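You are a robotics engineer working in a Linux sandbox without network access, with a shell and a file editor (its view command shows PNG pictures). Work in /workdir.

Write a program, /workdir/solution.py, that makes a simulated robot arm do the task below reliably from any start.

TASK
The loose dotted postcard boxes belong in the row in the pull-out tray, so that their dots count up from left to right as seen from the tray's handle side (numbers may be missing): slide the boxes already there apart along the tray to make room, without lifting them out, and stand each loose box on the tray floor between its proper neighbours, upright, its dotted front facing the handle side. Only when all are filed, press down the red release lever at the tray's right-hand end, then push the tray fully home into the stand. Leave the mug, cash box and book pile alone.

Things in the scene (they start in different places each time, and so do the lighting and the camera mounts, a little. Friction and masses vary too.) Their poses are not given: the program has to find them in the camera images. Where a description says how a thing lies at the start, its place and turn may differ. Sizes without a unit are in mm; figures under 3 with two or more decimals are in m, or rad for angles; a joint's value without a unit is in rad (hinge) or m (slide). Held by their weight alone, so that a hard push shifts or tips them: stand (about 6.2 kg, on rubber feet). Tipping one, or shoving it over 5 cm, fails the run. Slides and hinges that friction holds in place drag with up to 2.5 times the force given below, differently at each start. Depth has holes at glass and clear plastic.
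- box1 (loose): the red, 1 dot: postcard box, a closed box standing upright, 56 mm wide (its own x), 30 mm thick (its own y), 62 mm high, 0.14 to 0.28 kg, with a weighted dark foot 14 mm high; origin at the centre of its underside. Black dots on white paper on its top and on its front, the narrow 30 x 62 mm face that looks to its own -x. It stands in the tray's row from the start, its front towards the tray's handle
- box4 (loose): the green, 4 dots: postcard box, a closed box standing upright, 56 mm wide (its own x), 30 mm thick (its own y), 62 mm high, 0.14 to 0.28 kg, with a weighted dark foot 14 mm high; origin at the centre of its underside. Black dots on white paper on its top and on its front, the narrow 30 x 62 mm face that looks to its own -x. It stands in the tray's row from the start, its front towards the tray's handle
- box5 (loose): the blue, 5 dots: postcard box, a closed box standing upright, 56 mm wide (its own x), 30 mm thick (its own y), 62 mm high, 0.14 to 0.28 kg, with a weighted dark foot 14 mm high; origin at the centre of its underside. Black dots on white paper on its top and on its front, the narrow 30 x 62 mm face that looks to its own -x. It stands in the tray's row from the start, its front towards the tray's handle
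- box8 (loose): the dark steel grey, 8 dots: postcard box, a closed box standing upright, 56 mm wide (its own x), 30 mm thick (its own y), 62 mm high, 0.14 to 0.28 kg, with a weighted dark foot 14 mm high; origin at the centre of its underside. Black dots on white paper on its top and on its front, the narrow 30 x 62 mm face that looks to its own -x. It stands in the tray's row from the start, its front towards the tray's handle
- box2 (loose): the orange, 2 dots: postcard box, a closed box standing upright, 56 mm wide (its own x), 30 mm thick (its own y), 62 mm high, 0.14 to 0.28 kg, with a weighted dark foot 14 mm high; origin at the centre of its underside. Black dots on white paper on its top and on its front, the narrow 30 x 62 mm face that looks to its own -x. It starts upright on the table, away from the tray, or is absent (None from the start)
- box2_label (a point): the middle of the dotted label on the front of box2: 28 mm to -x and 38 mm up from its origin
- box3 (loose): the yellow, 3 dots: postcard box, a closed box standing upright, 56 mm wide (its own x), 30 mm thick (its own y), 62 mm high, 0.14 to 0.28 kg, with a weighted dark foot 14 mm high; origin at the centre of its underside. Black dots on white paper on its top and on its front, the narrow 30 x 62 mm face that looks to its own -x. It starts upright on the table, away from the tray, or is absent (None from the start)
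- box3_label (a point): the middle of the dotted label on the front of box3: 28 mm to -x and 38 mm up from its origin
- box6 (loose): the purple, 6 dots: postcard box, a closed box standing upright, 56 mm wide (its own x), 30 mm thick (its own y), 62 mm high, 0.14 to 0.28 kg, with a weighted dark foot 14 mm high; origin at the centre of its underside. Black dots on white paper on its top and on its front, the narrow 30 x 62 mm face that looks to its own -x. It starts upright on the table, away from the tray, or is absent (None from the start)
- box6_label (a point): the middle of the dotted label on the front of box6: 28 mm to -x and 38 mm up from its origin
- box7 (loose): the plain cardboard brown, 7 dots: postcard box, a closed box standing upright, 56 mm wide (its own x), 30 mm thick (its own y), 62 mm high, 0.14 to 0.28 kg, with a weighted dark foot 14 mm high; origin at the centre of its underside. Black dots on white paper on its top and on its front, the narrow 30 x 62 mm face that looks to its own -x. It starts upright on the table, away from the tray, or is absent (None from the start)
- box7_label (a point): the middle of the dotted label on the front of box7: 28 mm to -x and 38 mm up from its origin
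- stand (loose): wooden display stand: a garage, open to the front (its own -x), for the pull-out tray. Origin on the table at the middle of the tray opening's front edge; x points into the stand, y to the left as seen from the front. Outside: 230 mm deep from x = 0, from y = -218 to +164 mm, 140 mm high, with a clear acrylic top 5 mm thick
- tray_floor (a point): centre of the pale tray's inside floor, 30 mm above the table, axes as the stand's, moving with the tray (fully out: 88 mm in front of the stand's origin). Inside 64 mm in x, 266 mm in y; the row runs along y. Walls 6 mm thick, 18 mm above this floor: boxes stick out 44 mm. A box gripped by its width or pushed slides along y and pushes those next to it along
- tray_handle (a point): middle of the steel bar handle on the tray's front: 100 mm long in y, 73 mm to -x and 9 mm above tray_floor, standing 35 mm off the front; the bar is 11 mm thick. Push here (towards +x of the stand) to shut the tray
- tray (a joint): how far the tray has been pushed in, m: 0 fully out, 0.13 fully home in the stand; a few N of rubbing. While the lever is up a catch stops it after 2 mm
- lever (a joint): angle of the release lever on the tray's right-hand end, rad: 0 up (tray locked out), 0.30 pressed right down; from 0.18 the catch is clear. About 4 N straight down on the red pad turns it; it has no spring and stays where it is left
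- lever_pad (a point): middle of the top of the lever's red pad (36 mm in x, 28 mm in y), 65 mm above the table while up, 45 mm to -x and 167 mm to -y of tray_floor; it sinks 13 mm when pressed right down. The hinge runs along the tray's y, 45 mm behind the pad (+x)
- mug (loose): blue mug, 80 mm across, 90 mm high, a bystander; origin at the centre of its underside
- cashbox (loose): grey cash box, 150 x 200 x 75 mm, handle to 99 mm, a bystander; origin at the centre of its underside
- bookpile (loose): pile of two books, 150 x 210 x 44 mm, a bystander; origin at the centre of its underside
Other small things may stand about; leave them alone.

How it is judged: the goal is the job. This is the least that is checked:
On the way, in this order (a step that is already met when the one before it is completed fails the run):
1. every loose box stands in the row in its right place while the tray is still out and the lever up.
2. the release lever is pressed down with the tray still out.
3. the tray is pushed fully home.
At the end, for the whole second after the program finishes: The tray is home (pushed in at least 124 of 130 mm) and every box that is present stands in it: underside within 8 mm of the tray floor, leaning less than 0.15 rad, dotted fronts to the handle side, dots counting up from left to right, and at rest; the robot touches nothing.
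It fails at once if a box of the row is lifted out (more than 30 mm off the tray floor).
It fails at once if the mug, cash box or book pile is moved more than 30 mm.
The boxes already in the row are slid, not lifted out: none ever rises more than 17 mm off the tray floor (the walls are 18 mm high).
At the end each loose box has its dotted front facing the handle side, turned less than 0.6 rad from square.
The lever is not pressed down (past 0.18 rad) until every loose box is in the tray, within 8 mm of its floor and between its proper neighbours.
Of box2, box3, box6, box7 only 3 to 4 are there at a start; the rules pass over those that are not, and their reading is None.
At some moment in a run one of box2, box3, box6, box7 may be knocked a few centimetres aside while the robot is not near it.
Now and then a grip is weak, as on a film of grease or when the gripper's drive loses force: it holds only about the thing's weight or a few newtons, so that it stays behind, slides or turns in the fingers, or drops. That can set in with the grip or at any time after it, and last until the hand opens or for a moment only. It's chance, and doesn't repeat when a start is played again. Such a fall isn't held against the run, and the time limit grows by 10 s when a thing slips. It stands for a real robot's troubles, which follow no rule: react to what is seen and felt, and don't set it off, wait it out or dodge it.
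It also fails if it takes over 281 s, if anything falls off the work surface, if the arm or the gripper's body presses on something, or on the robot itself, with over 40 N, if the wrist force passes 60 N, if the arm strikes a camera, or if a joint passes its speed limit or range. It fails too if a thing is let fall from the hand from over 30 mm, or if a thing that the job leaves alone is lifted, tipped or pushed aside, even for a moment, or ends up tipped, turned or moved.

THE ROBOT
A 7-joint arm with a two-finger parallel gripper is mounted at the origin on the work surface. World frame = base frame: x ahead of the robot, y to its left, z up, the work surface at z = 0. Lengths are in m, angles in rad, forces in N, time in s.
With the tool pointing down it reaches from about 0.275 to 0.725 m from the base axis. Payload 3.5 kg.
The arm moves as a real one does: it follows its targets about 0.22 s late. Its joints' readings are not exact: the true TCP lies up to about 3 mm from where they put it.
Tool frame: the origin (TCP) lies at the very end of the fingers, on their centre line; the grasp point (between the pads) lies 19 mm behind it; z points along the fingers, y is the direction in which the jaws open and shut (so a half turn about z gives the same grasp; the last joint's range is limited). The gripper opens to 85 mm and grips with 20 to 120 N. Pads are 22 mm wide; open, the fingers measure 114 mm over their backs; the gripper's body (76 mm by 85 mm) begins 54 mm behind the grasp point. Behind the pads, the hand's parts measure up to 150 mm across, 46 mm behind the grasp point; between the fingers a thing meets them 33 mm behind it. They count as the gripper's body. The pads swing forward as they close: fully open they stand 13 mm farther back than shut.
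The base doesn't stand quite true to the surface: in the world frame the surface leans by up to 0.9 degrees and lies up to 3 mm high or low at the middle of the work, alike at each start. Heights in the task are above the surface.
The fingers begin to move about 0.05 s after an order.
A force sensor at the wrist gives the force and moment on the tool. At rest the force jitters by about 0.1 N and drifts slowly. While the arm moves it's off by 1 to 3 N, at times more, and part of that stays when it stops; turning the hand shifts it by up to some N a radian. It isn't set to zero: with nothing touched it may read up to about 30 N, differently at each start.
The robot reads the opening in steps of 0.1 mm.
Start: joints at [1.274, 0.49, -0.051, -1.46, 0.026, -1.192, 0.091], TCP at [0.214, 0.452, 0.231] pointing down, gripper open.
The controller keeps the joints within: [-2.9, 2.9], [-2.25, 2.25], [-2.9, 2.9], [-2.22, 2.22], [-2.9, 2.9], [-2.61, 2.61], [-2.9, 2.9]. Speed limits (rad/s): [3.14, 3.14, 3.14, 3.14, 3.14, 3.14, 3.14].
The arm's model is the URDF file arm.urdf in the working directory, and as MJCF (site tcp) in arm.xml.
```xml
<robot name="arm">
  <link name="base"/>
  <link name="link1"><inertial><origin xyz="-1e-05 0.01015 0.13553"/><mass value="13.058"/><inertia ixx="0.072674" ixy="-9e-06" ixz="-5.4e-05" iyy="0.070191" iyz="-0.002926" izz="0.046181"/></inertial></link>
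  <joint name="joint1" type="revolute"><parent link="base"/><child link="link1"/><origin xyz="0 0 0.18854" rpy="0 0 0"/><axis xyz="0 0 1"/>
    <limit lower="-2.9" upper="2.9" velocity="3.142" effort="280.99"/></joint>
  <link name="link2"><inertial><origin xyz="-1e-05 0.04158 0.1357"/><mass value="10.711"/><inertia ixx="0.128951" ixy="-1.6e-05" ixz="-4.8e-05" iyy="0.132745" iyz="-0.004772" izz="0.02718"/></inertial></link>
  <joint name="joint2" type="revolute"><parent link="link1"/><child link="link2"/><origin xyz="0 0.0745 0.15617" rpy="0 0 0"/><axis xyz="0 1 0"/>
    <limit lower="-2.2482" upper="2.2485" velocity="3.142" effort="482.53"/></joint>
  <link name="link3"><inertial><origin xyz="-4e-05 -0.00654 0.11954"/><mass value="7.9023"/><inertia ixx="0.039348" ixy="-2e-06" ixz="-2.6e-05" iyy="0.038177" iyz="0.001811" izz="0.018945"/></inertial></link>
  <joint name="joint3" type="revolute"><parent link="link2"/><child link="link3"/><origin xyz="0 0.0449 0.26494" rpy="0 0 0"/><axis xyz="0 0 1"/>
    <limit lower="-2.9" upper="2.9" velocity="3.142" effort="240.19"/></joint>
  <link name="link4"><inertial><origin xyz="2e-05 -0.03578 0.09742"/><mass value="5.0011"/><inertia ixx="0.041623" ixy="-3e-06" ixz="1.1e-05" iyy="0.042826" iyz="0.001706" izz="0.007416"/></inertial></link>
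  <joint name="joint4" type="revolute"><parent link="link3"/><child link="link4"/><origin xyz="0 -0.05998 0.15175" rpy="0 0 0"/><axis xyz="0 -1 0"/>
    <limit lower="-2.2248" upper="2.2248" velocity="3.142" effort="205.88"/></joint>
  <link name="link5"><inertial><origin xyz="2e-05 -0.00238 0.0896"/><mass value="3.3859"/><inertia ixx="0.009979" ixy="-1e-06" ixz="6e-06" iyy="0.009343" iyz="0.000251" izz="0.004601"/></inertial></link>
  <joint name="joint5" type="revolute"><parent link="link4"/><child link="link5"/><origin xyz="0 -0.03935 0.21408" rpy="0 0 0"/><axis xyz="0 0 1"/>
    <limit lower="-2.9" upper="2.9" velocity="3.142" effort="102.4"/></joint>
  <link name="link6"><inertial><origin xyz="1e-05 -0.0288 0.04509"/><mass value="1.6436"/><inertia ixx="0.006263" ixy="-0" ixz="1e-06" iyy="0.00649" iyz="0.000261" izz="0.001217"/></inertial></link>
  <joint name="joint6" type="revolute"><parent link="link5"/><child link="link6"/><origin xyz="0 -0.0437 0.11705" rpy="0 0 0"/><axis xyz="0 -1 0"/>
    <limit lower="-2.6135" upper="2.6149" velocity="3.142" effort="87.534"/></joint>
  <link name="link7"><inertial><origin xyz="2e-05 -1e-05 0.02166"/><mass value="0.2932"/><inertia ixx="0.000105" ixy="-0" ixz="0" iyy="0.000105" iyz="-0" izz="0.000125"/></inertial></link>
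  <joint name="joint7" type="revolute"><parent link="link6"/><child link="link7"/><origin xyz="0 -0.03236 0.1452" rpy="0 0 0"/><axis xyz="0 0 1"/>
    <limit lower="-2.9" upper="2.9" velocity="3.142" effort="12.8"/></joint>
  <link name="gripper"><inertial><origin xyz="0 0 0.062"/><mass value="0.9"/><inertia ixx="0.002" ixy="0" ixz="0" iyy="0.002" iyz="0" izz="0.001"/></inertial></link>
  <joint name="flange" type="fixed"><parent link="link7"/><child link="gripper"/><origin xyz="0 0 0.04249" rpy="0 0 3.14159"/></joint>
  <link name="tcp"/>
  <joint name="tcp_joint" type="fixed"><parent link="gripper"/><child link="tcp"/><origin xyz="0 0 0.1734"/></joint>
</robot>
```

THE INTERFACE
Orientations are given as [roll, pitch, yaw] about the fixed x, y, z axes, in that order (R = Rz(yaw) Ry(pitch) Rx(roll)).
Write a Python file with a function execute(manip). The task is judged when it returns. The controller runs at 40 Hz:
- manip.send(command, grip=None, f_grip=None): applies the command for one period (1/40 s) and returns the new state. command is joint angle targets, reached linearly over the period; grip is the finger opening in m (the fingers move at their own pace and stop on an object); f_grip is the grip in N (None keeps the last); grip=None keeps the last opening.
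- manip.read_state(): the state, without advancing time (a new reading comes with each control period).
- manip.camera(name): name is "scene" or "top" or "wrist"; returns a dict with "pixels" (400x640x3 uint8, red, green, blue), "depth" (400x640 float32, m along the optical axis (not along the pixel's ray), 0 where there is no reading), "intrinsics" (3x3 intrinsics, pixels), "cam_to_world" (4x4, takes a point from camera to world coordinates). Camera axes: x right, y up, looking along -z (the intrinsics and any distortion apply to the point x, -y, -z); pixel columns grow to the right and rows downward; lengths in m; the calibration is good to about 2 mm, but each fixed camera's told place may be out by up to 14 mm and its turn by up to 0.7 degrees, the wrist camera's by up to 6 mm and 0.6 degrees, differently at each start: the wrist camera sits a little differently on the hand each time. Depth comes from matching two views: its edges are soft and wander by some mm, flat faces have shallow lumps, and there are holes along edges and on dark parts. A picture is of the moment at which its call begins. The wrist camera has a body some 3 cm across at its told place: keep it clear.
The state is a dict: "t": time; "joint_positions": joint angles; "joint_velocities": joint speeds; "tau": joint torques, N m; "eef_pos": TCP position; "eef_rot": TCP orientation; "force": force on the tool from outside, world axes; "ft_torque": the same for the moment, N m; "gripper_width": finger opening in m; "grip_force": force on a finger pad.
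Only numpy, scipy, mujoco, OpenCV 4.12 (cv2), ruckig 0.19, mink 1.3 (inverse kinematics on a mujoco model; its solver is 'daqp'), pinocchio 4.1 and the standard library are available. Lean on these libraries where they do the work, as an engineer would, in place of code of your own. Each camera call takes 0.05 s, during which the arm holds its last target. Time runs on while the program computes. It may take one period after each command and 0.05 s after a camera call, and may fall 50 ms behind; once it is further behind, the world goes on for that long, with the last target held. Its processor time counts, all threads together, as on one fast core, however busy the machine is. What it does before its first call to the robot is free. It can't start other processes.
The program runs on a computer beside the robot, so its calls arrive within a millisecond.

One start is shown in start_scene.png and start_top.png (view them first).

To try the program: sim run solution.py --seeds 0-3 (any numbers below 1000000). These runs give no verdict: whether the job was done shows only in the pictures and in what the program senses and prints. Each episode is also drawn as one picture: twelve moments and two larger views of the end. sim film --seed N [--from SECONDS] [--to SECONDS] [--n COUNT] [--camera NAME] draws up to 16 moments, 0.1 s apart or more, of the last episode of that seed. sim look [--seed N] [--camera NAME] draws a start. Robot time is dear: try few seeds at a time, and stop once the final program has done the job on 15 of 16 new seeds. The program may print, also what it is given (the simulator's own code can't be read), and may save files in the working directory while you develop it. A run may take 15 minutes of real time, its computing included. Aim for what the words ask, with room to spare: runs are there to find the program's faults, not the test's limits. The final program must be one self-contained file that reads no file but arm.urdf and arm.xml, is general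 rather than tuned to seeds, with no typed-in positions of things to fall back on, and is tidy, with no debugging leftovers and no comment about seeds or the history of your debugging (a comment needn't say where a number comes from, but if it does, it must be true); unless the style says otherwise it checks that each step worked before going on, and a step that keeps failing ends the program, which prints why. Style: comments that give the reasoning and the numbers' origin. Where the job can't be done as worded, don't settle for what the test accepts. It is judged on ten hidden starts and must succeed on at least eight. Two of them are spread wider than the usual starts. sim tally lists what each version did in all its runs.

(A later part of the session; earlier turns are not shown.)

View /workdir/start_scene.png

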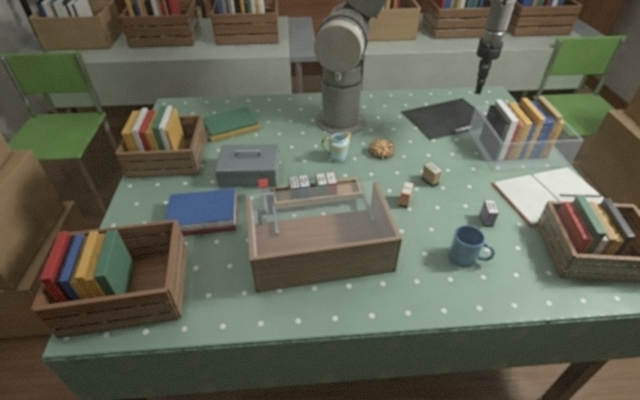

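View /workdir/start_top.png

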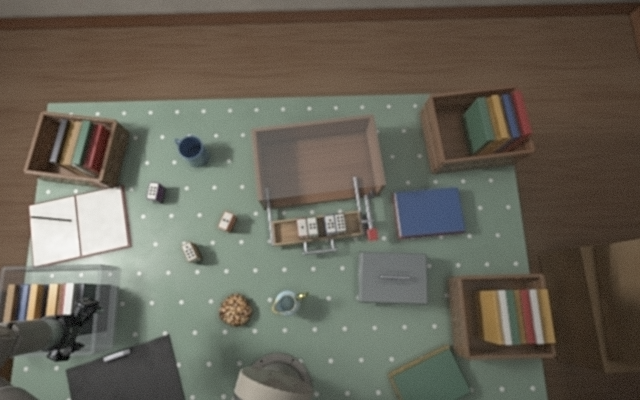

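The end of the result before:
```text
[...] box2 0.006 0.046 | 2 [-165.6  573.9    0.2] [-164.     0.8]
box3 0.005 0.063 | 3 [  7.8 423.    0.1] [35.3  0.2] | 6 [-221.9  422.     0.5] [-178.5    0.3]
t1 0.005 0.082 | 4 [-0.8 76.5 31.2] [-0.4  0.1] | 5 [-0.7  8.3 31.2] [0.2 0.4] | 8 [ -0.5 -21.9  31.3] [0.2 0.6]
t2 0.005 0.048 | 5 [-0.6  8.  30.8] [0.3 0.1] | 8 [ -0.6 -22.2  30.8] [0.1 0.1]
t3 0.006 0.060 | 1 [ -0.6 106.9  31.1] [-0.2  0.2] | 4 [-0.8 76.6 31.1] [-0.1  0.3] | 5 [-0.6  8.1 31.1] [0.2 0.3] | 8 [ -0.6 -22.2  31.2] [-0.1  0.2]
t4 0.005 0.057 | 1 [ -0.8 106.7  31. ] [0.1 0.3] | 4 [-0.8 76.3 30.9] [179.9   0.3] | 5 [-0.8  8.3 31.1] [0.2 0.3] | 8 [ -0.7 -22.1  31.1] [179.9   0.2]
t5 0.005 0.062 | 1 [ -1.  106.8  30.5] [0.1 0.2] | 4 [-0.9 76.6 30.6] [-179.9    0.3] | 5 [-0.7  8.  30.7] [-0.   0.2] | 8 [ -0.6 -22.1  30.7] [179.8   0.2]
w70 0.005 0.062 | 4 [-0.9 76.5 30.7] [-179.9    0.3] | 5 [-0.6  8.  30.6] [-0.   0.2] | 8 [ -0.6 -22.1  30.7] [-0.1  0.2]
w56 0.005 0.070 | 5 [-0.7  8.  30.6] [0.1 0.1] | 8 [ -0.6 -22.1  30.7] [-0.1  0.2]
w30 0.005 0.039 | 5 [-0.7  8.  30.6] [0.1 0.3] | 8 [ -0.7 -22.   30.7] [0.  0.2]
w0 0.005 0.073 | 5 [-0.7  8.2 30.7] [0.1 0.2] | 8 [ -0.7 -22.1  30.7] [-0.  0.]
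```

```bash
cd /workdir; python3 - <<'E'
s=open('solution.py').read()
s=s.replace('''    front_known: bool    # an even number's top label looks the same after a half turn
''','''    front_known: bool    # an even number's top label looks the same after a half turn
    seen: bool = True    # False once the hand has had to do with it, until it is seen again
''')
s=s.replace('''# ---- The stand and the tray ----
''','''@cache
def box_skin(number):
    """For each face: its normal, a grid of points on it, and how bright each should be."""
    faces = []
    for axis, sign in product(range(3), (-1, 1)):
        spans = [np.arange(-h + 0.002, h - 0.0019, 0.002) for h in HALF]
        spans[axis] = [sign * HALF[axis]]
        points = grid(*spans).squeeze(axis)
        bright = np.where(points[..., 2] < FOOT - HALF[2], 0.2, 0.7)
        for label, paper in ((shift(z=HALF[2]), TOP_PAPER), (FRONT_LABEL, FRONT_PAPER)):
            local = apply(inv(label), points)
            on_paper = (np.abs(local) < (paper[0] / 2, paper[1] / 2, 1e-4)).all(-1)
            on_dot = norm(local[:, :, None, :2] - dot_layout(number), axis=-1).min(-1) < DOT_RADIUS
            bright[on_paper] = np.where(on_dot, 0.2, 0.9)[on_paper]
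        faces.append((sign * np.eye(3)[axis], points, bright))
    return faces


def box_points(box):
    return apply(box.T, np.concatenate([points[::2, ::2].reshape(-1, 3) for _, points, _ in box_skin(box.number)]))


def box_evidence(view, number, T):
    """Seen area, in m2, that bears out a box at T in depth and in its pattern of foot, paper and dots."""
    evidence = 0.0
    for normal, points, bright in box_skin(number):
        sight = apply(inv(T), view.eye) - normal * HALF
        facing = sight @ normal / norm(sight)
        if facing < 0.2:
            continue
        world = apply(T, points)
        error = view.depth_error(world)
        there = np.abs(error) < 0.005
        seen = np.where(there, view.sample(view.brightness, world), np.nan)
        if there.sum() < 20:
            likeness = 0.0
        elif np.ptp(bright) > 0:
            likeness = correlation(seen, bright)
        else:    # the plain underside: all that can be said is that it is dark
            likeness = 0.7 if np.nanmean(seen) < 0.5 * np.median(view.brightness[::8, ::8]) else -1.0
        # Seeing through where the box should be counts against it; being hidden counts for nothing.
        evidence += (likeness * there.sum() - 2 * np.sum(error > 0.007)) * facing * 0.002 ** 2
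    return evidence


def flat_patches(view, region):
    """Frames and sizes of the rectangles round the flat patches, up to a box face's size, in a mask."""
    smooth = cv2.blur(view.points, (5, 5))
    normals = np.cross(cv2.Sobel(smooth, -1, 1, 0, ksize=5), cv2.Sobel(smooth, -1, 0, 1, ksize=5))
    normals /= norm(normals, axis=-1, keepdims=True) + 1e-12
    flat = region & (norm(cv2.blur(normals, (7, 7)), axis=-1) > 0.985)
    count, parts, stats, _ = cv2.connectedComponentsWithStats(flat.astype(np.uint8), connectivity=4)
    for k in range(1, count):
        if stats[k, cv2.CC_STAT_AREA] < 80:
            continue
        left, top, width, height = stats[k, :4]
        window = np.s_[max(top - 12, 0):top + height + 12, max(left - 12, 0):left + width + 12]
        cloud, core = view.points[window], parts[window] == k
        plane = frame(*fit_plane(cloud[core], view.eye), view.T[:3, 0])
        local = apply(inv(plane), cloud)
        level = cv2.morphologyEx((np.abs(local[..., 2]) < 0.002).astype(np.uint8), cv2.MORPH_OPEN,
                                 np.ones((3, 3), np.uint8))
        grown = cv2.connectedComponents(level)[1]
        whole = (grown == np.median(grown[core]).astype(int)) & (level > 0)
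        if whole.sum() >= 80:
            centre, size, angle = cv2.minAreaRect(local[whole][:, :2].astype(np.float32))
            if max(size) < BOX.max() + 0.012:
                yield plane @ shift(*centre) @ turn("z", np.radians(angle)), np.array(size)


def fit_box(T, cloud):
    """Pose near T that puts the box's faces on the points about it."""
    local = apply(inv(T), cloud)
    local = local[np.abs(block_distance(local, -HALF, HALF)) < 0.005]
    local = local[::len(local) // 500 + 1]

    def misfit(x):
        moved = apply(inv(shift(*x[:3]) @ twist(x[3:])), local)
        return np.r_[block_distance(moved, -HALF, HALF) / 0.001, x / np.repeat([0.001, 0.04], 3)]

    x = least_squares(misfit, np.zeros(6), loss="soft_l1", x_scale=np.repeat([0.001, 0.04], 3), max_nfev=8).x
    return T @ shift(*x[:3]) @ twist(x[3:])


def find_tumbled(view, number, region):
    """A box in any attitude within a mask: each flat patch is tried as each face it could be."""
    trials = []
    for plane, size in flat_patches(view, region):
        for attitude in Rotation.create_group("O").as_rotvec():
            extent = np.abs(twist(attitude)[:3, :3]) @ BOX
            if (size < extent[:2] + 0.008).all() and (size > 0.5 * extent[:2]).all():
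                # A partly hidden face lies against one edge of its patch, not about its middle.
                slack = [(-s / 2, 0, s / 2) if s > 0.008 else (0,) for s in extent[:2] - size]
                for x, y in product(*slack):
                    T = plane @ shift(x, y, -extent[2] / 2) @ twist(attitude)
                    trials.append((box_evidence(view, number, T), T))
    trials.sort(key=lambda trial: -trial[0])
    fits = [fit_box(T, view.points[region]) for _, T in trials[:4]]
    evidence, T = max(((box_evidence(view, number, T), T) for T in fits), key=lambda f: f[0], default=(0, None))
    # About a third of the smallest face, well matched.
    return Box(number, T, front_known=False) if evidence > 6e-4 else None


def find_spots(view, table, tray):
    """Places in a top camera picture where a box may be, likeliest first, and whether each is box-sized."""
    local = apply(inv(table), view.points)
    radius = norm(view.points[..., :2], axis=-1)
    raised = (view.valid & (local[..., 2] > 0.018) & (local[..., 2] < 0.12) & (radius > 0.25) & (radius < 0.85)
              & (block_distance(apply(inv(tray), view.points), (-0.085, -0.19, -1), STAND_HIGH) > 0.005))
    count, parts = cv2.connectedComponents(raised.astype(np.uint8))
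    spots = []
    for k in range(1, count):
        blob = local[parts == k]
        area = len(blob) * (view.depth[parts == k].mean() / view.K[0, 0]) ** 2
        # From half a box's top to two boxes that have run together with the mug.
        if 0.0008 < area < 0.016:
            oddness = abs(np.percentile(blob[:, 2], 85) - BOX[2]) / 0.012 + max(area - 0.004, 0) / 0.003
            spots.append((oddness, apply(table, blob.mean(0))))
    return [(place, oddness < 1) for oddness, place in sorted(spots, key=lambda s: s[0])]


# ---- The stand and the tray ----
''')
s=s.replace('''def calibrate(shots):''','''def find_travel(view, tray):
    """How far the tray is in, from the handle bar: the foremost thing at its height before the tray."""
    cloud = apply(inv(tray), view.points[view.solid()])
    x = cloud[(np.abs(cloud - HANDLE - (TRAVEL / 2, 0, BAR_RADIUS / 2)) < (TRAVEL / 2 + 0.015, 0.035, 0.006)).all(1), 0]
    if len(x) < 60:
        raise Setback("the tray's handle is not in view")
    return np.median(x[x < np.sort(x)[20] + 2.5 * BAR_RADIUS]) - HANDLE[0]


def calibrate(shots):''')
s=s.replace('''def hand_clearance(T, opening, obstacles):
    """Free space round the hand at pose T. The three nearest points are ignored as depth noise."""
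    local = apply(inv(T), obstacles)
    local = local[(np.abs(local[:, :2]).max(1) < 0.14) & (local[:, 2] < 0.03)]
    if len(local) < 4:
        return 0.03
    gaps = np.min([block_distance(local, *block) for block in hand_blocks(opening)], axis=0)
    return min(0.03, np.partition(gaps, 3)[3])
''','''def hand_clearance(T, opening, obstacles, load=None):
    """Free space, up to 30 mm, round the hand at pose T and round a box held at `load` in the tool frame."""
    local = apply(inv(T), obstacles)
    local = local[(np.abs(local[:, :2]).max(1) < 0.135) & (local[:, 2] < (0.03 if load is None else 0.1))]
    if len(local) < 4:
        return 0.03
    gaps = [block_distance(local, *block) for block in hand_blocks(opening)]
    if load is not None:
        gaps.append(block_distance(apply(inv(load), local), -HALF, HALF))
    return min(0.03, np.partition(np.min(gaps, axis=0), 3)[3])    # the nearest three may be depth noise


def thin(points, cell):
    """One point from each cube of this size."""
    keys = np.floor(points / cell).astype(np.int64) @ (1 << 40, 1 << 20, 1)
    return points[np.unique(keys, return_index=True)[1]]


def straight(start, goal):
    """Tool pose along the straight way between two poses, as a function of 0..1, and check points on it."""
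    yaw0, yaw1 = heading(start), heading(goal)
    tilt0, tilt1 = (turn("z", -yaw0) @ start)[:3, :3], (turn("z", -yaw1) @ goal)[:3, :3]
    tilting = Rotation.from_matrix(tilt1 @ tilt0.T).as_rotvec()
    way = goal[:3, 3] - start[:3, 3]

    def pose(s):
        T = shift(*(start[:3, 3] + s * way))
        T[:3, :3] = (turn("z", yaw0 + s * (yaw1 - yaw0)) @ twist(s * tilting))[:3, :3] @ tilt0
        return T

    count = 2 + int(norm(way) / 0.03 + (abs(yaw1 - yaw0) + norm(tilting)) / 0.4)
    return pose, [pose(s) for s in np.arange(1, count + 1) / count]


def heading(T):
    """The tool's yaw, unwrapped about the arm's direction so that joint 7 turns the way it can."""
    azimuth = np.arctan2(T[1, 3], T[0, 3])
    return azimuth + wrap(np.arctan2(T[0, 1], -T[1, 1]) - azimuth)
''')
a=s.index('    @staticmethod\n    def heading');b=s.index('    def reaches')
s=s[:a]+s[b:]
s=s.replace('self.heading(T)','heading(T)')
s=s.replace('''    def measured(self):''','''    def pulled_in(self, T):
        """T, or the nearest pose towards the base that is within reach."""
        outward = T[:2, 3] / norm(T[:2, 3])
        for back in np.arange(0, 0.09, 0.012):
            if self.reaches(nearer := shift(*-back * outward) @ T):
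                return nearer
        raise Setback("a place is out of the arm's reach")

    def measured(self):''')
a=s.index('    def line(self, goal)');b=s.index('    def move(self')
s=s[:a]+'''    def joint_rate(self, knots):
        """The fastest joint's rate per unit of a way through these evenly spaced poses."""
        q, rate = self.q, 1e-6
        for T in knots:
            q_next = self.ik(T, q)
            if q_next is None:
                raise Setback("a move would leave the arm's reach")
            q, rate = q_next, max(rate, len(knots) * np.abs(q_next - q).max())
        return rate

'''+s[b:]
s=s.replace('''        pose, rate = self.line(goal)
''','''        pose, knots = straight(self.T, goal)
        rate = self.joint_rate(knots)
''')
s=s.replace("GRIP_FORCE = 40.0     # well over ten times","GRIP_FORCE = 40.0     # over ten times")
s=s.replace('''CRUISE = 0.170        # TCP height for travel: over the stand, the tallest thing between boxes and tray
FAST, NEAR, CREEP = 0.35, 0.06, 0.006         # speeds: in the open, close to things, feeling for contact
''','''HOVER = 0.077         # between a grasp and the pose above it: lifts a box 15 mm clear of another's top
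FAST, CARRY = 0.35, 0.2                       # speeds in the open, empty and with a box
NEAR, SLOW, CREEP = 0.06, 0.025, 0.006        # speeds close to things, expecting contact, feeling for it
''')
s+='''

# ======================================================================================
# The job
# ======================================================================================
class Job:
    def __init__(self, manip):
        self.manip = manip
        self.arm = Arm(manip)
        self.boxes = {}              # what is known of each box, by number
        self.held = None             # number of the box in the hand
        self.load = None             # its pose in the tool frame
        self.row_fresh = False       # whether the row has been seen since the hand was last in it
        self.correction = np.eye(4)
        self.table = self.tray = self.mount = self.K = self.view = None
        self.scenery = np.empty((0, 3))
        self.top_to_world = np.eye(4)

    def say(self, text):
        print(f"[{self.arm.state['t']:5.1f} s] {text}")

    def run(self):
        self.insist("survey the scene", self.survey)
        setbacks = dict.fromkeys(self.boxes, 0)
        for _ in range(50):
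            if not self.row_fresh:
                self.insist("look at the row", self.look_at_row)
            number, action = self.next_action(setbacks)
            if number is None:
                break
            if not self.attempt(action, number):
                setbacks[number] += 1
                if setbacks[number] > TRIES:
                    raise Failure(f"box {number} gave trouble {setbacks[number]} times")
        else:
            raise Failure("the row does not come right")
        self.say(f"all filed: {[box.number for box in self.row()]}")
        self.insist("press the lever", self.press_lever)
        self.insist("push the tray home", self.push_tray)

    def next_action(self, setbacks):
        """The box that needs attention first, and what it needs."""
        for number, box in self.boxes.items():
            if not box.seen or (self.stands(box) and not box.front_known and self.in_tray(box)):
                return number, self.locate
        filed = [box.number for box in self.row()]
        waiting = [number for number in self.boxes if number not in filed]
        for number in waiting:
            if number in ROW_NUMBERS:
                return number, self.right_in_row
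        for number in waiting:
            if not self.on_table(self.boxes[number]):
                return number, self.stand_on_table
        # A gap that is wide enough is filled before its room is taken for the other one.
        waiting.sort(key=lambda n: (setbacks[n] // 2, self.slide_needed(n) is not None, n))
        if not waiting:
            return None, None
        return waiting[0], self.make_room if self.slide_needed(waiting[0]) else self.file

    def attempt(self, action, *args):
        """Do a step. After a setback, free the hand and return False."""
        try:
            action(*args)
            return True
        except Setback as setback:
            self.say(f"setback: {setback}")
        for _ in range(TRIES):
            try:
                self.free_hand()
                return False
            except Setback as setback:
                self.say(f"setback while freeing the hand: {setback}")
        raise Failure("the hand cannot be freed")

    def insist(self, what, action):
        if not any(self.attempt(action) for _ in range(TRIES)):
            raise Failure(f"could not {what}")

    # ---- What is known ----
    def local(self, box):
        return inv(self.tray) @ box.T

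    def stands(self, box):
        return lean_of(self.local(box)) < 0.08

    def on_table(self, box):
        """Upright on the table or on something as flat and low as a notebook."""
        return self.stands(box) and self.local(box)[2, 3] < HALF[2] - FLOOR + 0.018

    def in_tray(self, box):
        return self.stands(box) and (np.abs(self.local(box)[:3, 3] - (0, 0, HALF[2])) < (0.02, INSIDE[1], 0.005)).all()

    def row(self):
        """The boxes that are properly filed, from left to right."""
        row = []
        for number in ROW_NUMBERS + LOOSE_NUMBERS:
            box = self.boxes.get(number)
            if box and self.in_tray(box) and box.front_known and abs(yaw_of(self.local(box))) < 0.35:
                y = self.local(box)[1, 3]
                if all((self.local(other)[1, 3] > y) == (other.number < number) for other in row):
                    row.append(box)
        return sorted(row, key=lambda box: box.number)

    def gap(self, number):
        """For the gap where a box belongs: the boxes to its left and right, its edges, and who goes in it."""
        row = self.row()
        left, right = [b for b in row if b.number < number], [b for b in row if b.number > number]
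        high, low = (T[1, 3] + side * np.abs(T[1, :3]) @ HALF
                     for T, side in ((self.local(left[-1]), -1), (self.local(right[0]), 1)))
        return left, right, high, low, sorted(n for n in self.boxes if left[-1].number < n < right[0].number)

    def slide_needed(self, number):
        """(box to slide, how far in y) to widen the gap for a box, or None if it will do."""
        left, right, high, low, comers = self.gap(number)
        short = len(comers) * (BOX[1] + ROOM) + ROOM - (high - low)
        # Each side can close up to its end wall, less 2 mm so that nothing is squeezed.
        sides = [(len(left), left[-1], 1, INSIDE[1] - len(left) * BOX[1] - 0.002 - high),
                 (len(right), right[0], -1, INSIDE[1] - len(right) * BOX[1] - 0.002 + low)]
        enough = [side for side in sides if side[3] > short]
        _, box, direction, spare = min(enough, key=lambda s: s[0]) if enough else max(sides, key=lambda s: s[3])
        if short < 0.003 or spare < 0.003:
            return None
        return box, direction * min(spare, short + 0.004)

    def slot(self, number):
        """Pose for a box in its gap, the spare room shared evenly."""
        _, _, high, low, comers = self.gap(number)
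        room = (high - low - len(comers) * BOX[1]) / (len(comers) + 1)
        return self.tray @ shift(0, high - room - HALF[1] - comers.index(number) * (BOX[1] + room), HALF[2])

    def fixtures(self):
        """Points of the stand, which depth cannot see through its acrylic, and of the tray's walls."""
        stand = grid(*(np.linspace(a, b, n) for a, b, n in zip(STAND_LOW, STAND_HIGH, (30, 77, 15)))).reshape(-1, 3)
        stand = stand[(stand[:, 2] == STAND_HIGH[2]) | np.isin(stand[:, 1], (STAND_LOW[1], STAND_HIGH[1]))]
        walls = grid(*(np.linspace(-a, a, n) for a, n in zip(OUTSIDE, (20, 70))), [WALL]).reshape(-1, 3)
        return apply(self.tray, np.r_[stand, walls[(np.abs(walls[:, :2]) > INSIDE).any(1)]])

    def obstacles(self, without=None):
        """Everything known to stand on the table, good to about 10 mm."""
        return np.concatenate([self.scenery, self.fixtures()]
                              + [box_points(box) for n, box in self.boxes.items() if n != without])

    def beyond_hand(self, view):
        """Mask of the picture's points that are neither the table nor the hand."""
        near = view.depth < 0.2
        local = apply(self.mount @ inv(view.T), view.points[near])
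        blocks = hand_blocks(self.arm.state["gripper_width"])
        near[near] = np.min([block_distance(local, *block) for block in blocks], axis=0) < 0.012
        return view.solid() & ~near & (apply(inv(self.table), view.points)[..., 2] > 0.005)

    def surroundings(self, box):
        """What the last wrist picture shows round a box, good to about 2 mm, with the other boxes and the stand."""
        cloud = np.r_[thin(self.view.points[self.beyond_hand(self.view)], 0.003), self.fixtures()]
        cloud = cloud[block_distance(apply(inv(box.T), cloud), -HALF, HALF) > 0.005]
        cloud = np.concatenate([cloud] + [box_points(b) for n, b in self.boxes.items() if n != box.number and b.seen])
        return cloud[norm(cloud - box.T[:3, 3], axis=1) < 0.35]

    # ---- Looking ----
    def picture(self):
        self.view = View(self.manip.camera("wrist"), self.correction)
        return self.view

    def look(self):
        """Take a wrist picture, note the boxes read in it and return their numbers."""
        found = find_boxes(self.picture())
        for number, box in found.items():
            if lean_of(self.local(box)) < 0.05:    # the table tells the vertical better than a small label
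                box.T = frame(box.T[:3, 3], self.table[:3, 2], box.T[:3, 0])
            old = self.boxes.get(number)
            front = None
            if number in ROW_NUMBERS:
                front = self.tray[:3, 0]
            elif old and old.front_known and norm(old.T[:3, 3] - box.T[:3, 3]) < (0.008 if old.seen else 0.02):
                front = old.T[:3, 0]
            elif old and old.front_known and self.in_tray(old) and self.in_tray(box):
                front = old.T[:3, 0]               # pushed along by its neighbours, but not turned round
            if front is not None and (number in ROW_NUMBERS or not box.front_known):
                agreement = front @ box.T[:3, 0]
                box.T, box.front_known = box.T @ turn("z", np.pi * (agreement < 0)), abs(agreement) > 0.7
            if not box.front_known:
                settle_front(self.view, box)
            self.boxes[number] = box
        return set(found)

    def in_sight(self, camera, place):
        """Whether a place lies well inside the wrist picture, above the fingers."""
        col, row, _ = project(self.K, camera, place)
        return 70 < col < 570 and 45 < row < 235

    def look_from(self, place, offset):
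        """Look at a place with the camera this far to the side of it. Returns the numbers read."""
        obstacles, options = self.obstacles(), []
        for yaw, height in product(np.radians(range(0, 360, 20)), (0.33, 0.39)):
            T = shift(*(place[:2] + offset), height) @ down(yaw) @ shift(*-self.mount[:3, 3])
            if self.in_sight(T @ self.mount, place):
                effort = norm(T[:3, 3] - self.arm.T[:3, 3]) + 0.15 * abs(heading(T) - heading(self.arm.T))
                options.append((effort + height, T))
        for _, T in sorted(options, key=lambda option: option[0]):
            if hand_clearance(T, OPEN, obstacles) > 0.025 and self.arm.reaches(T):
                self.travel(T)
                return self.look()
        return set()

    def survey(self):
        """Find the stand, calibrate the wrist camera over the row, and find the loose boxes."""
        arm = self.arm
        self.park()
        top = View(self.manip.camera("top"))
        self.table = table = top.table(tolerance=0.008)
        self.tray = rough = find_stand(top, table)
        shot = self.manip.camera("wrist")
        self.K, told = np.array(shot["intrinsics"]), inv(arm.measured()) @ shot["cam_to_world"]
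        self.mount, self.boxes = told, {}

        # Half a turn about the tool's axis shows where the camera sits; the view between, its turn.
        shots = []
        for T in (rough @ shift(z=0.19) @ down(np.pi / 2), self.row_viewpoint(),
                  rough @ shift(z=0.19) @ down(-np.pi / 2)):
            arm.move(arm.pulled_in(T))
            shots.append(self.manip.camera("wrist"))
        self.correction = calibrate(shots)
        self.mount = told @ self.correction
        view = View(shots[1], self.correction)
        xs = [self.local(box)[0, 3] for n, box in find_boxes(view).items() if n in ROW_NUMBERS]
        self.table, self.tray = view.table(), fit_tray(view, rough @ shift(np.median(xs)))

        # The tray, seen by both cameras, takes out most of the top camera's error.
        self.top_to_world = self.tray @ inv(rough)
        cloud = top.points[top.solid()]
        height, radius = apply(inv(table), cloud)[:, 2], norm(cloud[:, :2], axis=1)
        cloud = cloud[(height > 0.008) & (height < 0.21) & (radius > 0.15) & (radius < 1.0)]    # above is the arm
        cloud = cloud[block_distance(apply(inv(rough), cloud), (*-OUTSIDE, -1), (*OUTSIDE, 1)) > 0.005]
        self.scenery = thin(apply(self.top_to_world, cloud), 0.006)
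        self.look()
        self.find_loose(find_spots(top, table, rough))
        for box in self.boxes.values():
            self.scenery = self.scenery[block_distance(apply(inv(box.T), self.scenery), -HALF, HALF) > 0.02]
        for number in ROW_NUMBERS:
            self.boxes.setdefault(number, Box(number, self.tray @ shift(z=HALF[2]), True, seen=False))
        self.row_fresh = True

    def find_loose(self, spots):
        """Visit the top camera's spots until four loose boxes are known or no spot is left."""
        cameras = []
        for second_look, (place, box_sized) in product((False, True), spots):
            place = apply(self.top_to_world, place)
            if len(self.boxes.keys() - ROW_NUMBERS) == len(LOOSE_NUMBERS):
                break
            if box_sized and any(norm((box.T[:3, 3] - place)[:2]) < 0.03 for box in self.boxes.values()):
                continue
            if box_sized if second_look else not any(self.in_sight(camera, place) for camera in cameras):
                # The slanting first look also shows narrow faces; the second has any glare elsewhere.
                self.look_from(place, (-0.03 if second_look else -0.14) * place[:2] / norm(place[:2]))
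                cameras.append(self.view.T)
        loose = sorted(self.boxes.keys() - ROW_NUMBERS)
        if len(loose) < 3:
            raise Setback(f"found only the loose boxes {loose}")
        self.say(f"loose boxes: {loose}")

    def row_viewpoint(self, forward=0.0):
        """The camera over the tray's middle, with the row across the picture."""
        return self.tray @ shift(forward, 0, 0.31) @ down(0) @ shift(*-self.mount[:3, 3])

    def look_at_row(self):
        self.travel(self.row_viewpoint())
        for box in self.boxes.values():
            if (np.abs(self.local(box)[:2, 3]) < OUTSIDE).all():
                box.seen = False
        self.look()
        self.row_fresh = True
        try:
            self.tray = fit_tray(self.view, self.tray)    # it has 2 mm of play against its catch
        except Setback as setback:
            self.say(f"keeping the tray's last pose: {setback}")

    def locate(self, number):
        """Find a box again, standing or not; of a standing one, find the front too."""
        if not self.boxes[number].seen and not self.search(number, self.boxes[number].T[:3, 3], 3):
            self.park()
            top = View(self.manip.camera("top"))
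            spots = find_spots(top, top.table(tolerance=0.008), inv(self.top_to_world) @ self.tray)
            places = [apply(self.top_to_world, place) for place, _ in spots]
            known = np.concatenate([self.scenery] + [box_points(b) for b in self.boxes.values() if b.seen])
            places = [p for p in places if norm(known[:, :2] - p[:2], axis=1).min() > 0.015]
            if not any(self.search(number, place, 2) for place in places + [self.tray[:3, 3]]):
                raise Setback(f"box {number} is not to be found")
        for distance, end in product((0.14, 0.11), (-1, 1)):
            box = self.boxes[number]
            if box.front_known or not self.stands(box):
                return
            inward = box.T[:2, 0] * -np.sign(box.T[:2, 0] @ box.T[:2, 3])
            self.look_from(box.T[:3, 3], -end * distance * inward)
        if not self.boxes[number].front_known:
            self.stand_on_table(number)    # both its ends are hidden where it is

    def search(self, number, place, looks):
        """Look round a place for a box's top label, or failing that for its shape."""
        outward = place[:2] / norm(place[:2])
        for offset in (-0.04 * outward, 0.1 * outward[::-1] * (1, -1), 0.1 * outward[::-1] * (-1, 1))[:looks]:
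            if number in self.look_from(place, offset):
                return True
            region = self.beyond_hand(self.view) & (norm(self.view.points[..., :2] - place[:2], axis=-1) < 0.2)
            for other in self.boxes.values():
                if other.seen and other.number != number:
                    region[region] = block_distance(apply(inv(other.T), self.view.points[region]), -HALF, HALF) > 0.003
            box = find_tumbled(self.view, number, region)
            if box and not (self.stands(box) and looks > 1 and offset @ outward < 0):
                self.say(f"box {number} found leaning {np.degrees(lean_of(box.T)):.0f} degrees")
                self.boxes[number] = box
                return True
        return False

    # ---- Moving about ----
    def park(self):
        """Go to the start pose, where the arm hides little from the top camera."""
        home = self.arm.fk(self.arm.home)
        if norm(self.arm.T[:3, 3] - home[:3, 3]) > 0.02:
            self.travel(home)

    def travel(self, goal, speed=FAST):
        """Go to a pose in the open: straight if that is clear, else over the top."""
        arm, obstacles = self.arm, self.obstacles(self.held)
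        opening = arm.state["gripper_width"]
        margin = min(0.012, *(hand_clearance(T, opening, obstacles, self.load) - 0.002 for T in (arm.T, goal)))
        for height in (0.0, goal[2, 3], 0.19, 0.24):
            raised = [arm.pulled_in(shift(z=height - T[2, 3]) @ T) for T in (arm.T, goal) if T[2, 3] < height - 0.005]
            route = [arm.T, *raised, goal]
            if all(hand_clearance(T, opening, obstacles, self.load) > margin
                   for a, b in zip(route, route[1:]) for T in straight(a, b)[1]):
                break
        for T in route[1:]:
            arm.move(T, speed, settle=T is goal)

    def back_off(self):
        """Open the fingers enough to let go, and draw the hand back and up."""
        arm = self.arm
        if self.held:
            arm.jaws(min(OPEN, self.width + 0.014))
            self.held = self.load = None
        if arm.T[2, 3] < 0.13:
            arm.move(arm.pulled_in(arm.T @ shift(z=-0.045)), 2 * NEAR, bump=25, settle=False)
        if arm.T[2, 3] < 0.13:
            arm.move(arm.pulled_in(shift(z=0.14 - arm.T[2, 3]) @ arm.T), bump=25, settle=False)
        arm.opening = OPEN

    def free_hand(self):
        """After a setback: set down whatever is still held, and get clear."""
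        arm = self.arm
        arm.halt()
        if self.held:
            self.row_fresh &= norm(arm.T[:2, 3] - self.tray[:2, 3]) > 0.25
            self.boxes[self.held].T = arm.T @ self.load
            if arm.held_width and self.held in LOOSE_NUMBERS and not self.is_down():
                arm.move(arm.pulled_in(shift(z=max(0.0, 0.15 - arm.T[2, 3])) @ arm.T), NEAR, bump=25)
                self.set_down_anywhere(self.free_place(self.held, self.load, [np.eye(4)]))
        self.back_off()

    # ---- Handling a box ----
    def opening_for(self, grasp, width, cloud):
        """(clearance, opening): as wide as leaves 8 mm all round, else the clearest."""
        options = [(min(hand_clearance(grasp, opening, cloud), 0.008), opening)
                   for opening in (min(OPEN, width + 0.029), width + 0.02, width + 0.012)]
        return max(options)

    def top_grasp(self, box, side):
        """Across the box's width from above, the camera towards its +y or -y."""
        return box.T @ shift(z=HALF[2] - GRIP_DEPTH) @ down(side * np.pi / 2)

    def hover_over(self, number, side):
        """Look again from just above a standing box, which must be where it was."""
        before = self.boxes[number]
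        self.travel(self.arm.pulled_in(self.top_grasp(before, side) @ shift(z=-HOVER - 0.025 * self.on_table(before))))
        before.seen = False
        if number not in self.look():
            raise Setback(f"box {number} is not where it was")
        box = self.boxes[number]
        if not box.front_known or norm(box.T[:3, 3] - before.T[:3, 3]) > 0.015 or box.T[:3, 0] @ before.T[:3, 0] < 0.9:
            raise Setback(f"box {number} has moved")
        return box

    def close_on(self, box, grasp, opening, width):
        """Bring the fingers down round a box and grip it."""
        arm = self.arm
        arm.opening = opening
        arm.move(arm.pulled_in(grasp @ shift(z=-0.045)), 2 * NEAR)
        box.seen = False
        self.row_fresh &= self.on_table(box)
        arm.move(grasp, NEAR, bump=8)
        self.held, self.load, self.width = box.number, inv(grasp) @ box.T, width
        arm.grip(width)

    def see_load(self):
        """Measure how the box sits in the hand. False if its label cannot be read."""
        view = self.picture()
        box = find_boxes(view).get(self.held)
        if box is None:
            return False
        load = self.mount @ inv(view.T) @ box.T
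        self.load = load @ turn("z", np.pi * (load[:3, 0] @ self.load[:3, 0] < 0))
        return True

    def check_hold(self):
        """The box must hang square and deep enough in the fingers to be filed."""
        if not self.see_load():
            raise Setback(f"box {self.held} cannot be seen in the hand")
        top = apply(self.load, np.array([0, 0, HALF[2]]))
        if top[2] > -0.016 or abs(top[0]) > 0.008 or self.load[2, 2] > -np.cos(0.1):
            raise Setback(f"box {self.held} has shifted in the fingers")

    def is_down(self):
        """Whether the held box is seen to be within 10 mm of the table or of the tray's floor."""
        self.see_load()
        T = inv(self.tray) @ self.arm.T @ self.load
        lowest = T[2, 3] - np.abs(T[2, :3]) @ HALF
        return lowest < 0.010 - (0.0 if (np.abs(T[:2, 3]) < INSIDE - 0.012).all() else FLOOR)

    def lower_onto(self, place):
        """Lower the held box to a pose on a surface, until that is felt. The way down must be free."""
        arm, goal = self.arm, place @ inv(self.load)
        up, sideways = self.table[:3, 2], (self.tray[:3, 0], self.tray[:3, 1])
        for height, speed, touch in ((0.03, NEAR, 6), (0.002, SLOW, 5), (-0.004, CREEP, 3.5)):
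            if arm.move(shift(*height * up) @ goal, speed, touch=touch, give=sideways):
                break

    def file(self, number):
        """Take a box from the table and stand it in its gap."""
        arm = self.arm
        if not self.boxes[number].front_known:
            self.locate(number)
            return
        box, slot = self.boxes[number], self.slot(number)
        obstacles, sides = self.obstacles(number), []
        for side in (-1, 1):
            here, there = self.top_grasp(box, side), self.top_grasp(Box(number, slot, True), side)
            if arm.reaches(here) and arm.reaches(here @ shift(z=-0.045)) and arm.reaches(there):
                cramped = min(hand_clearance(T, BOX[0], obstacles) for T in (here, there)) < 0.0
                sides.append((10 * cramped + abs(heading(here) - heading(arm.T)) + abs(heading(there) - heading(here)), side))
        if not sides:
            self.stand_on_table(number)
            return
        side = min(sides)[1]
        box = self.hover_over(number, side)
        grasp = self.top_grasp(box, side)
        clearance, opening = self.opening_for(grasp, BOX[0], self.surroundings(box))
        if clearance < 0.003:
            self.say(f"no room for the fingers at box {number}")
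            self.stand_on_table(number)
            return
        self.close_on(box, grasp, opening, BOX[0])
        arm.move(grasp @ shift(z=-0.015), NEAR)
        self.check_hold()
        above = slot @ shift(z=HOVER)
        arm.move(arm.pulled_in(shift(z=(above[2, 3] - box.T[2, 3])) @ grasp), CARRY, settle=False)
        self.travel(above @ inv(self.load), CARRY)
        self.row_fresh = False
        self.check_hold()
        arm.move(above @ inv(self.load), NEAR)
        self.lower_onto(slot)
        if not self.is_down():
            raise Setback(f"box {number} did not get down to the tray's floor")
        box.T = slot
        self.back_off()
        self.say(f"box {number} set in the row")

    def make_room(self, number):
        """Grip a neighbour of a box's gap and slide it along the floor, pushing on those beyond it."""
        box, distance = self.slide_needed(number)
        y = self.local(box)[1, 3] + distance
        side = -1 if y > 0 else 1    # the camera over the tray, not over what stands beside it
        box = self.hover_over(box.number, side)
        self.close_on(box, self.top_grasp(box, side), OPEN, BOX[0])
        goal = Box(box.number, self.tray @ shift(0, y, HALF[2]), True)
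        # Five boxes drag with up to about 14 N; more than that is the end wall.
        self.arm.move(self.top_grasp(goal, side), 0.05, bump=32, touch=22,
                      give=(self.tray[:3, 0], self.tray[:3, 2]), watch=self.check_hold)
        box.T = goal.T
        self.back_off()
        self.say(f"box {box.number} slid {1000 * distance:+.0f} mm")

    # ---- Mending mishaps ----
    def any_grasps(self, box):
        """Free grasps (pose, opening, width) across either of a box's level directions, least tilted first."""
        cloud, options = self.surroundings(box), []
        for axis, sign, tilt in product((0, 1), (1, -1), np.radians([0, 15, -15, 30, -30, 42, -42, 52, -52])):
            jaw = sign * box.T[:3, axis]
            if abs(jaw[2]) < 0.6:
                level = frame(box.T[:3, 3], jaw, -self.table[:3, 2]) @ turn("y", np.pi / 2) @ turn("z", np.pi / 2)
                options.append((abs(tilt) + 0.01 * axis, level @ turn("y", tilt), BOX[axis]))
        for _, centred, width in sorted(options, key=lambda option: option[0]):
            behind = np.abs(centred[:3, 2] @ box.T[:3, :3]) @ HALF
            # The box's rearmost corner must stay short of the palm, 52 mm behind the TCP.
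            for depth, aside in product((0.042, 0.034, 0.026, 0.02), (0, 0.008, -0.008)):
                grasp = centred @ shift(aside, 0, depth - behind)
                corners = np.array([c for block in hand_blocks(width) for c in product(*zip(*block))])
                if -0.012 < depth - behind < 0.012 and apply(inv(self.table) @ grasp, corners)[:, 2].min() > 0.004:
                    clearance, opening = self.opening_for(grasp, width, cloud)
                    if clearance > 0.0025:
                        if self.arm.reaches(grasp) and self.arm.reaches(grasp @ shift(z=-0.05)):
                            yield grasp, opening, width
                        break

    def free_place(self, number, load, attitudes):
        """Pose on open table, in easy reach, at which the box can be set down in one of these attitudes."""
        obstacles = self.obstacles(number)
        flat = thin(obstacles * (1, 1, 0), 0.012)[:, :2]
        polar = grid(np.arange(0.42, 0.63, 0.025), np.arange(-0.9, 0.9, 0.05)).reshape(-1, 2)
        places = polar[:, :1] * np.c_[np.cos(polar[:, 1]), np.sin(polar[:, 1])]
        room = np.array([norm(flat - place, axis=1).min() for place in places])
        cost = norm(places - self.boxes[number].T[:2, 3], axis=1) - 8 * np.minimum(room, 0.1)
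        corners = np.array([c for block in hand_blocks(OPEN) for c in product(*zip(*block))])
        for k, attitude in product(np.argsort(cost)[:24:3], attitudes):
            rest = shift(z=np.abs(attitude[2, :3]) @ HALF) @ attitude
            if room[k] < 0.055 or apply(rest @ inv(load), corners)[:, 2].min() < 0.003:
                continue
            poses = [self.table @ shift(*places[k]) @ turn("z", yaw) @ rest for yaw in np.radians(range(0, 360, 20))]
            for place in sorted(poses, key=lambda p: abs(heading(p @ inv(load)) - heading(self.arm.T))):
                T = place @ inv(load)
                if (hand_clearance(T, OPEN, obstacles) > 0.02
                        and all(self.arm.reaches(t) for t in (T, shift(z=0.11) @ T, T @ shift(z=-0.045)))):
                    return place
        return None

    def set_down_anywhere(self, place):
        """Carry the held box to a free place and lower it there."""
        if place is None:
            raise Setback("there is no free place to set the box down")
        arm, above = self.arm, shift(z=0.11) @ place @ inv(self.load)
        # The hand travels upright: tilted, it is within reach only in some directions.
        for T in (arm.T, above):
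            self.travel(arm.pulled_in(shift(*T[:2, 3], max(T[2, 3], 0.15)) @ down(heading(T))), CARRY)
        arm.move(above, CARRY)
        self.lower_onto(place)
        self.boxes[self.held].T = place

    def stand_on_table(self, number):
        """Pick up a box that is tumbled, misplaced or hemmed in, and stand it on open table."""
        arm = self.arm
        if not self.search(number, self.boxes[number].T[:3, 3], 2):
            self.boxes[number].seen = False
            raise Setback(f"box {number} is not where it was")
        box = self.boxes[number]
        # One grasp turns a box by a quarter turn, so one that is on its head is first laid on its side.
        upright = [np.eye(4)]
        lying = [turn(axis, sign * np.pi / 2) for axis in "xy" for sign in (1, -1)]
        for grasp, opening, width in self.any_grasps(box):
            load = inv(grasp) @ box.T
            attitudes = [a for a in (upright if box.T[2, 2] > -0.4 else lying)
                         if (a @ inv(load))[2, 2] < -np.cos(1.15) and abs((a @ inv(load))[2, 1]) < 0.1]
            place = self.free_place(number, load, attitudes) if attitudes else None
            if place is not None:
                break
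        else:
            raise Setback(f"there is no way to take hold of box {number}")
        self.travel(arm.pulled_in(shift(*grasp[:2, 3], max(grasp[2, 3] + 0.1, 0.16)) @ down(heading(grasp))))
        arm.move(arm.pulled_in(shift(z=0.04) @ grasp @ shift(z=-0.045)), CARRY)
        self.close_on(box, grasp, opening, width)
        arm.move(arm.pulled_in(shift(z=0.07) @ grasp), NEAR, bump=20, give=np.eye(3)[:2])
        self.set_down_anywhere(place)
        self.back_off()
        self.say(f"box {number} set down on open table")

    def right_in_row(self, number):
        """Turn a leaning or skewed box of the row square again, keeping its foot on the tray's floor."""
        box = self.boxes[number]
        start = self.local(box)
        goal = shift(0, start[1, 3] - start[1, 2] * HALF[1], HALF[2])
        if not self.search(number, box.T[:3, 3], 2):
            raise Setback(f"box {number} is not where it was")
        box = self.boxes[number]
        box.T = box.T @ turn("z", np.pi * (self.local(box)[0, 0] < 0))
        for grasp, opening, width in self.any_grasps(box):
            end = self.tray @ goal @ inv(box.T) @ grasp
            if width == BOX[0] and end[2, 2] < -np.cos(0.85) and self.arm.reaches(end):
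                break
        else:
            raise Setback(f"there is no way to take hold of box {number}")
        self.travel(self.arm.pulled_in(shift(z=0.05) @ grasp @ shift(z=-0.045)))
        self.close_on(box, grasp, opening, width)
        for T in straight(grasp, end)[1]:
            now = inv(self.tray) @ T @ self.load
            lift = np.abs(now[2, :3]) @ HALF - now[2, 3] + 0.001
            self.arm.move(shift(z=lift) @ T, SLOW, bump=25, give=np.eye(3))
        self.back_off()

    # ---- Shutting the tray ----
    def lever_sink(self):
        self.travel(self.row_viewpoint())
        return LEVER_PAD[2] - find_lever_pad(self.picture(), self.tray)[2]

    def press_lever(self):
        """Press the pad with shut fingers, their narrow side along the lever, until it meets its stop."""
        arm = self.arm
        # A little forward of the middle: as the pad tilts, the tips bear on their edge nearer the hinge.
        tip = self.tray @ shift(*LEVER_PAD) @ shift(-0.004) @ down(np.pi / 2)
        arm.opening = 0.0
        self.travel(tip @ shift(z=-0.07))
        arm.move(tip @ shift(z=-0.008), NEAR, bump=8)
        # It turns with at most 2.5 x 4 N.
        arm.move(tip @ shift(z=LEVER_SINK + 0.008), 0.01, touch=16, bump=30, give=[self.tray[:3, 0]])
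        self.back_off()
        sink = self.lever_sink()
        if sink < 0.8 * LEVER_SINK:    # the catch is clear from 0.6 of the way
            raise Setback(f"the lever's pad has sunk only {1000 * sink:.0f} mm")
        self.say(f"lever down by {1000 * sink:.1f} mm")

    def pusher(self, travel, aside):
        """The shut fingers' side on the handle bar, leaning back as the stand's top edge comes near."""
        tilt = 0.26 * np.clip(travel / TRAVEL, 0, 1)
        return (self.tray @ shift(*HANDLE) @ shift(travel, aside) @ down(0) @ turn("y", tilt)
                @ shift(-PAD_HALF - BAR_RADIUS, 0, 0.013))

    def push_tray(self):
        arm = self.arm
        travel = find_travel(self.picture(), self.tray)
        cloud = thin(self.view.points[self.beyond_hand(self.view)], 0.003)
        cloud = np.r_[cloud, self.scenery]
        cloud = cloud[apply(inv(self.tray), cloud)[:, 0] < HANDLE[0] - 0.015]
        aside = max((0, 0.015, -0.015, 0.03, -0.03),
                    key=lambda y: min(0.012, hand_clearance(self.pusher(travel - 0.007, y), 0.0, cloud)))
        start = self.pusher(travel - 0.007, aside)
        arm.opening = 0.0
        self.travel(shift(z=0.12) @ start)
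        arm.move(shift(z=0.03) @ start, CARRY)
        arm.move(start, NEAR, bump=8)
        # The tray rubs with a few N, and the stand's own 60 N of weight must hold it still.
        rest, forward = arm.force(), self.tray[:3, 0]
        for goal, speed in ((travel + 0.006, 0.012), (TRAVEL - 0.008, 0.04), (TRAVEL + 0.008, CREEP)):
            if arm.move(self.pusher(goal, aside), speed, touch=max(24 + (arm.force() - rest) @ forward, 3), bump=35,
                        give=[self.tray[:3, 2]]):
                break
        arm.move(shift(*-0.015 * forward) @ arm.T, NEAR, bump=35)
        self.back_off()
        self.travel(self.row_viewpoint(0.03))
        travel = find_travel(self.picture(), self.tray)
        if travel < TRAVEL - 0.004:
            if travel < 0.01:
                self.press_lever()
            raise Setback(f"the tray is only {1000 * travel:.0f} mm in")
        self.say(f"tray home: {1000 * travel:.1f} mm in")


def execute(manip):
    job = Job(manip)
    try:
        job.run()
    except Failure as failure:
        job.say(f"stopped: {failure}")
'''
s=s.replace("        self.load = None             # its pose in the tool frame\n","        self.load = None             # its pose in the tool frame\n        self.width = None            # the size it is gripped across\n")
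open('solution.py','w').write(s)
E
cat > dev/rec.py <<'E'
"""Runs solution.py with every state and picture recorded."""
import sys,pickle,time,traceback,numpy as np
sys.path.insert(0,'/workdir')
import solution as S
np.set_printoptions(precision=1,suppress=True)
class Tap:
    def __init__(s,m):s.m=m;s.log=[];s.shots=[]
    def read_state(s):return s.m.read_state()
    def send(s,q,**k):
        st=s.m.send(q,**k);s.log.append((np.array(q),k.get('grip'),st));return st
    def camera(s,n):
        c=s.m.camera(n);s.shots.append(dict(c,name=n,state=s.m.read_state()));return c
def instrument(job):
    sl=job.see_load
    def see():
        r=sl();L=job.load
        print('      load t=%.1f'%job.arm.state['t'],r,S.apply(L,np.array([0,0,.031]))*1000,'tilt',np.degrees([L[0,2],L[1,2],L[0,0]]),'F',job.arm.force(),'g %.0f w %.1f'%(job.arm.state['grip_force'],job.arm.state['gripper_width']*1000));return r
    job.see_load=see
    lr=job.look_at_row
    def row():
        lr();print('      tray',job.tray[:3,3]*1000,*['|%d %s %.0f'%(n,job.local(b)[:2,3]*1000,np.degrees(S.yaw_of(job.local(b)))) for n,b in sorted(job.boxes.items()) if job.in_tray(b) and b.seen])
    job.look_at_row=row
def execute(manip,body=None):
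    tap=Tap(manip);job=S.Job(tap);instrument(job)
    try:(body or S.Job.run)(job)
    except Exception:print(traceback.format_exc())
    name='data/run_%d.pkl'%(time.time()*1000%1e8);print(name)
    for c in tap.shots:c['depth']=(c['depth']*20000).astype(np.uint16)
    pickle.dump(dict(log=tap.log,shots=tap.shots,C=job.correction,tray=job.tray,table=job.table,mount=job.mount),open(name,'wb'))
E
df -h /workdir | tail -1; time sim run dev/rec.py --seeds 0
```

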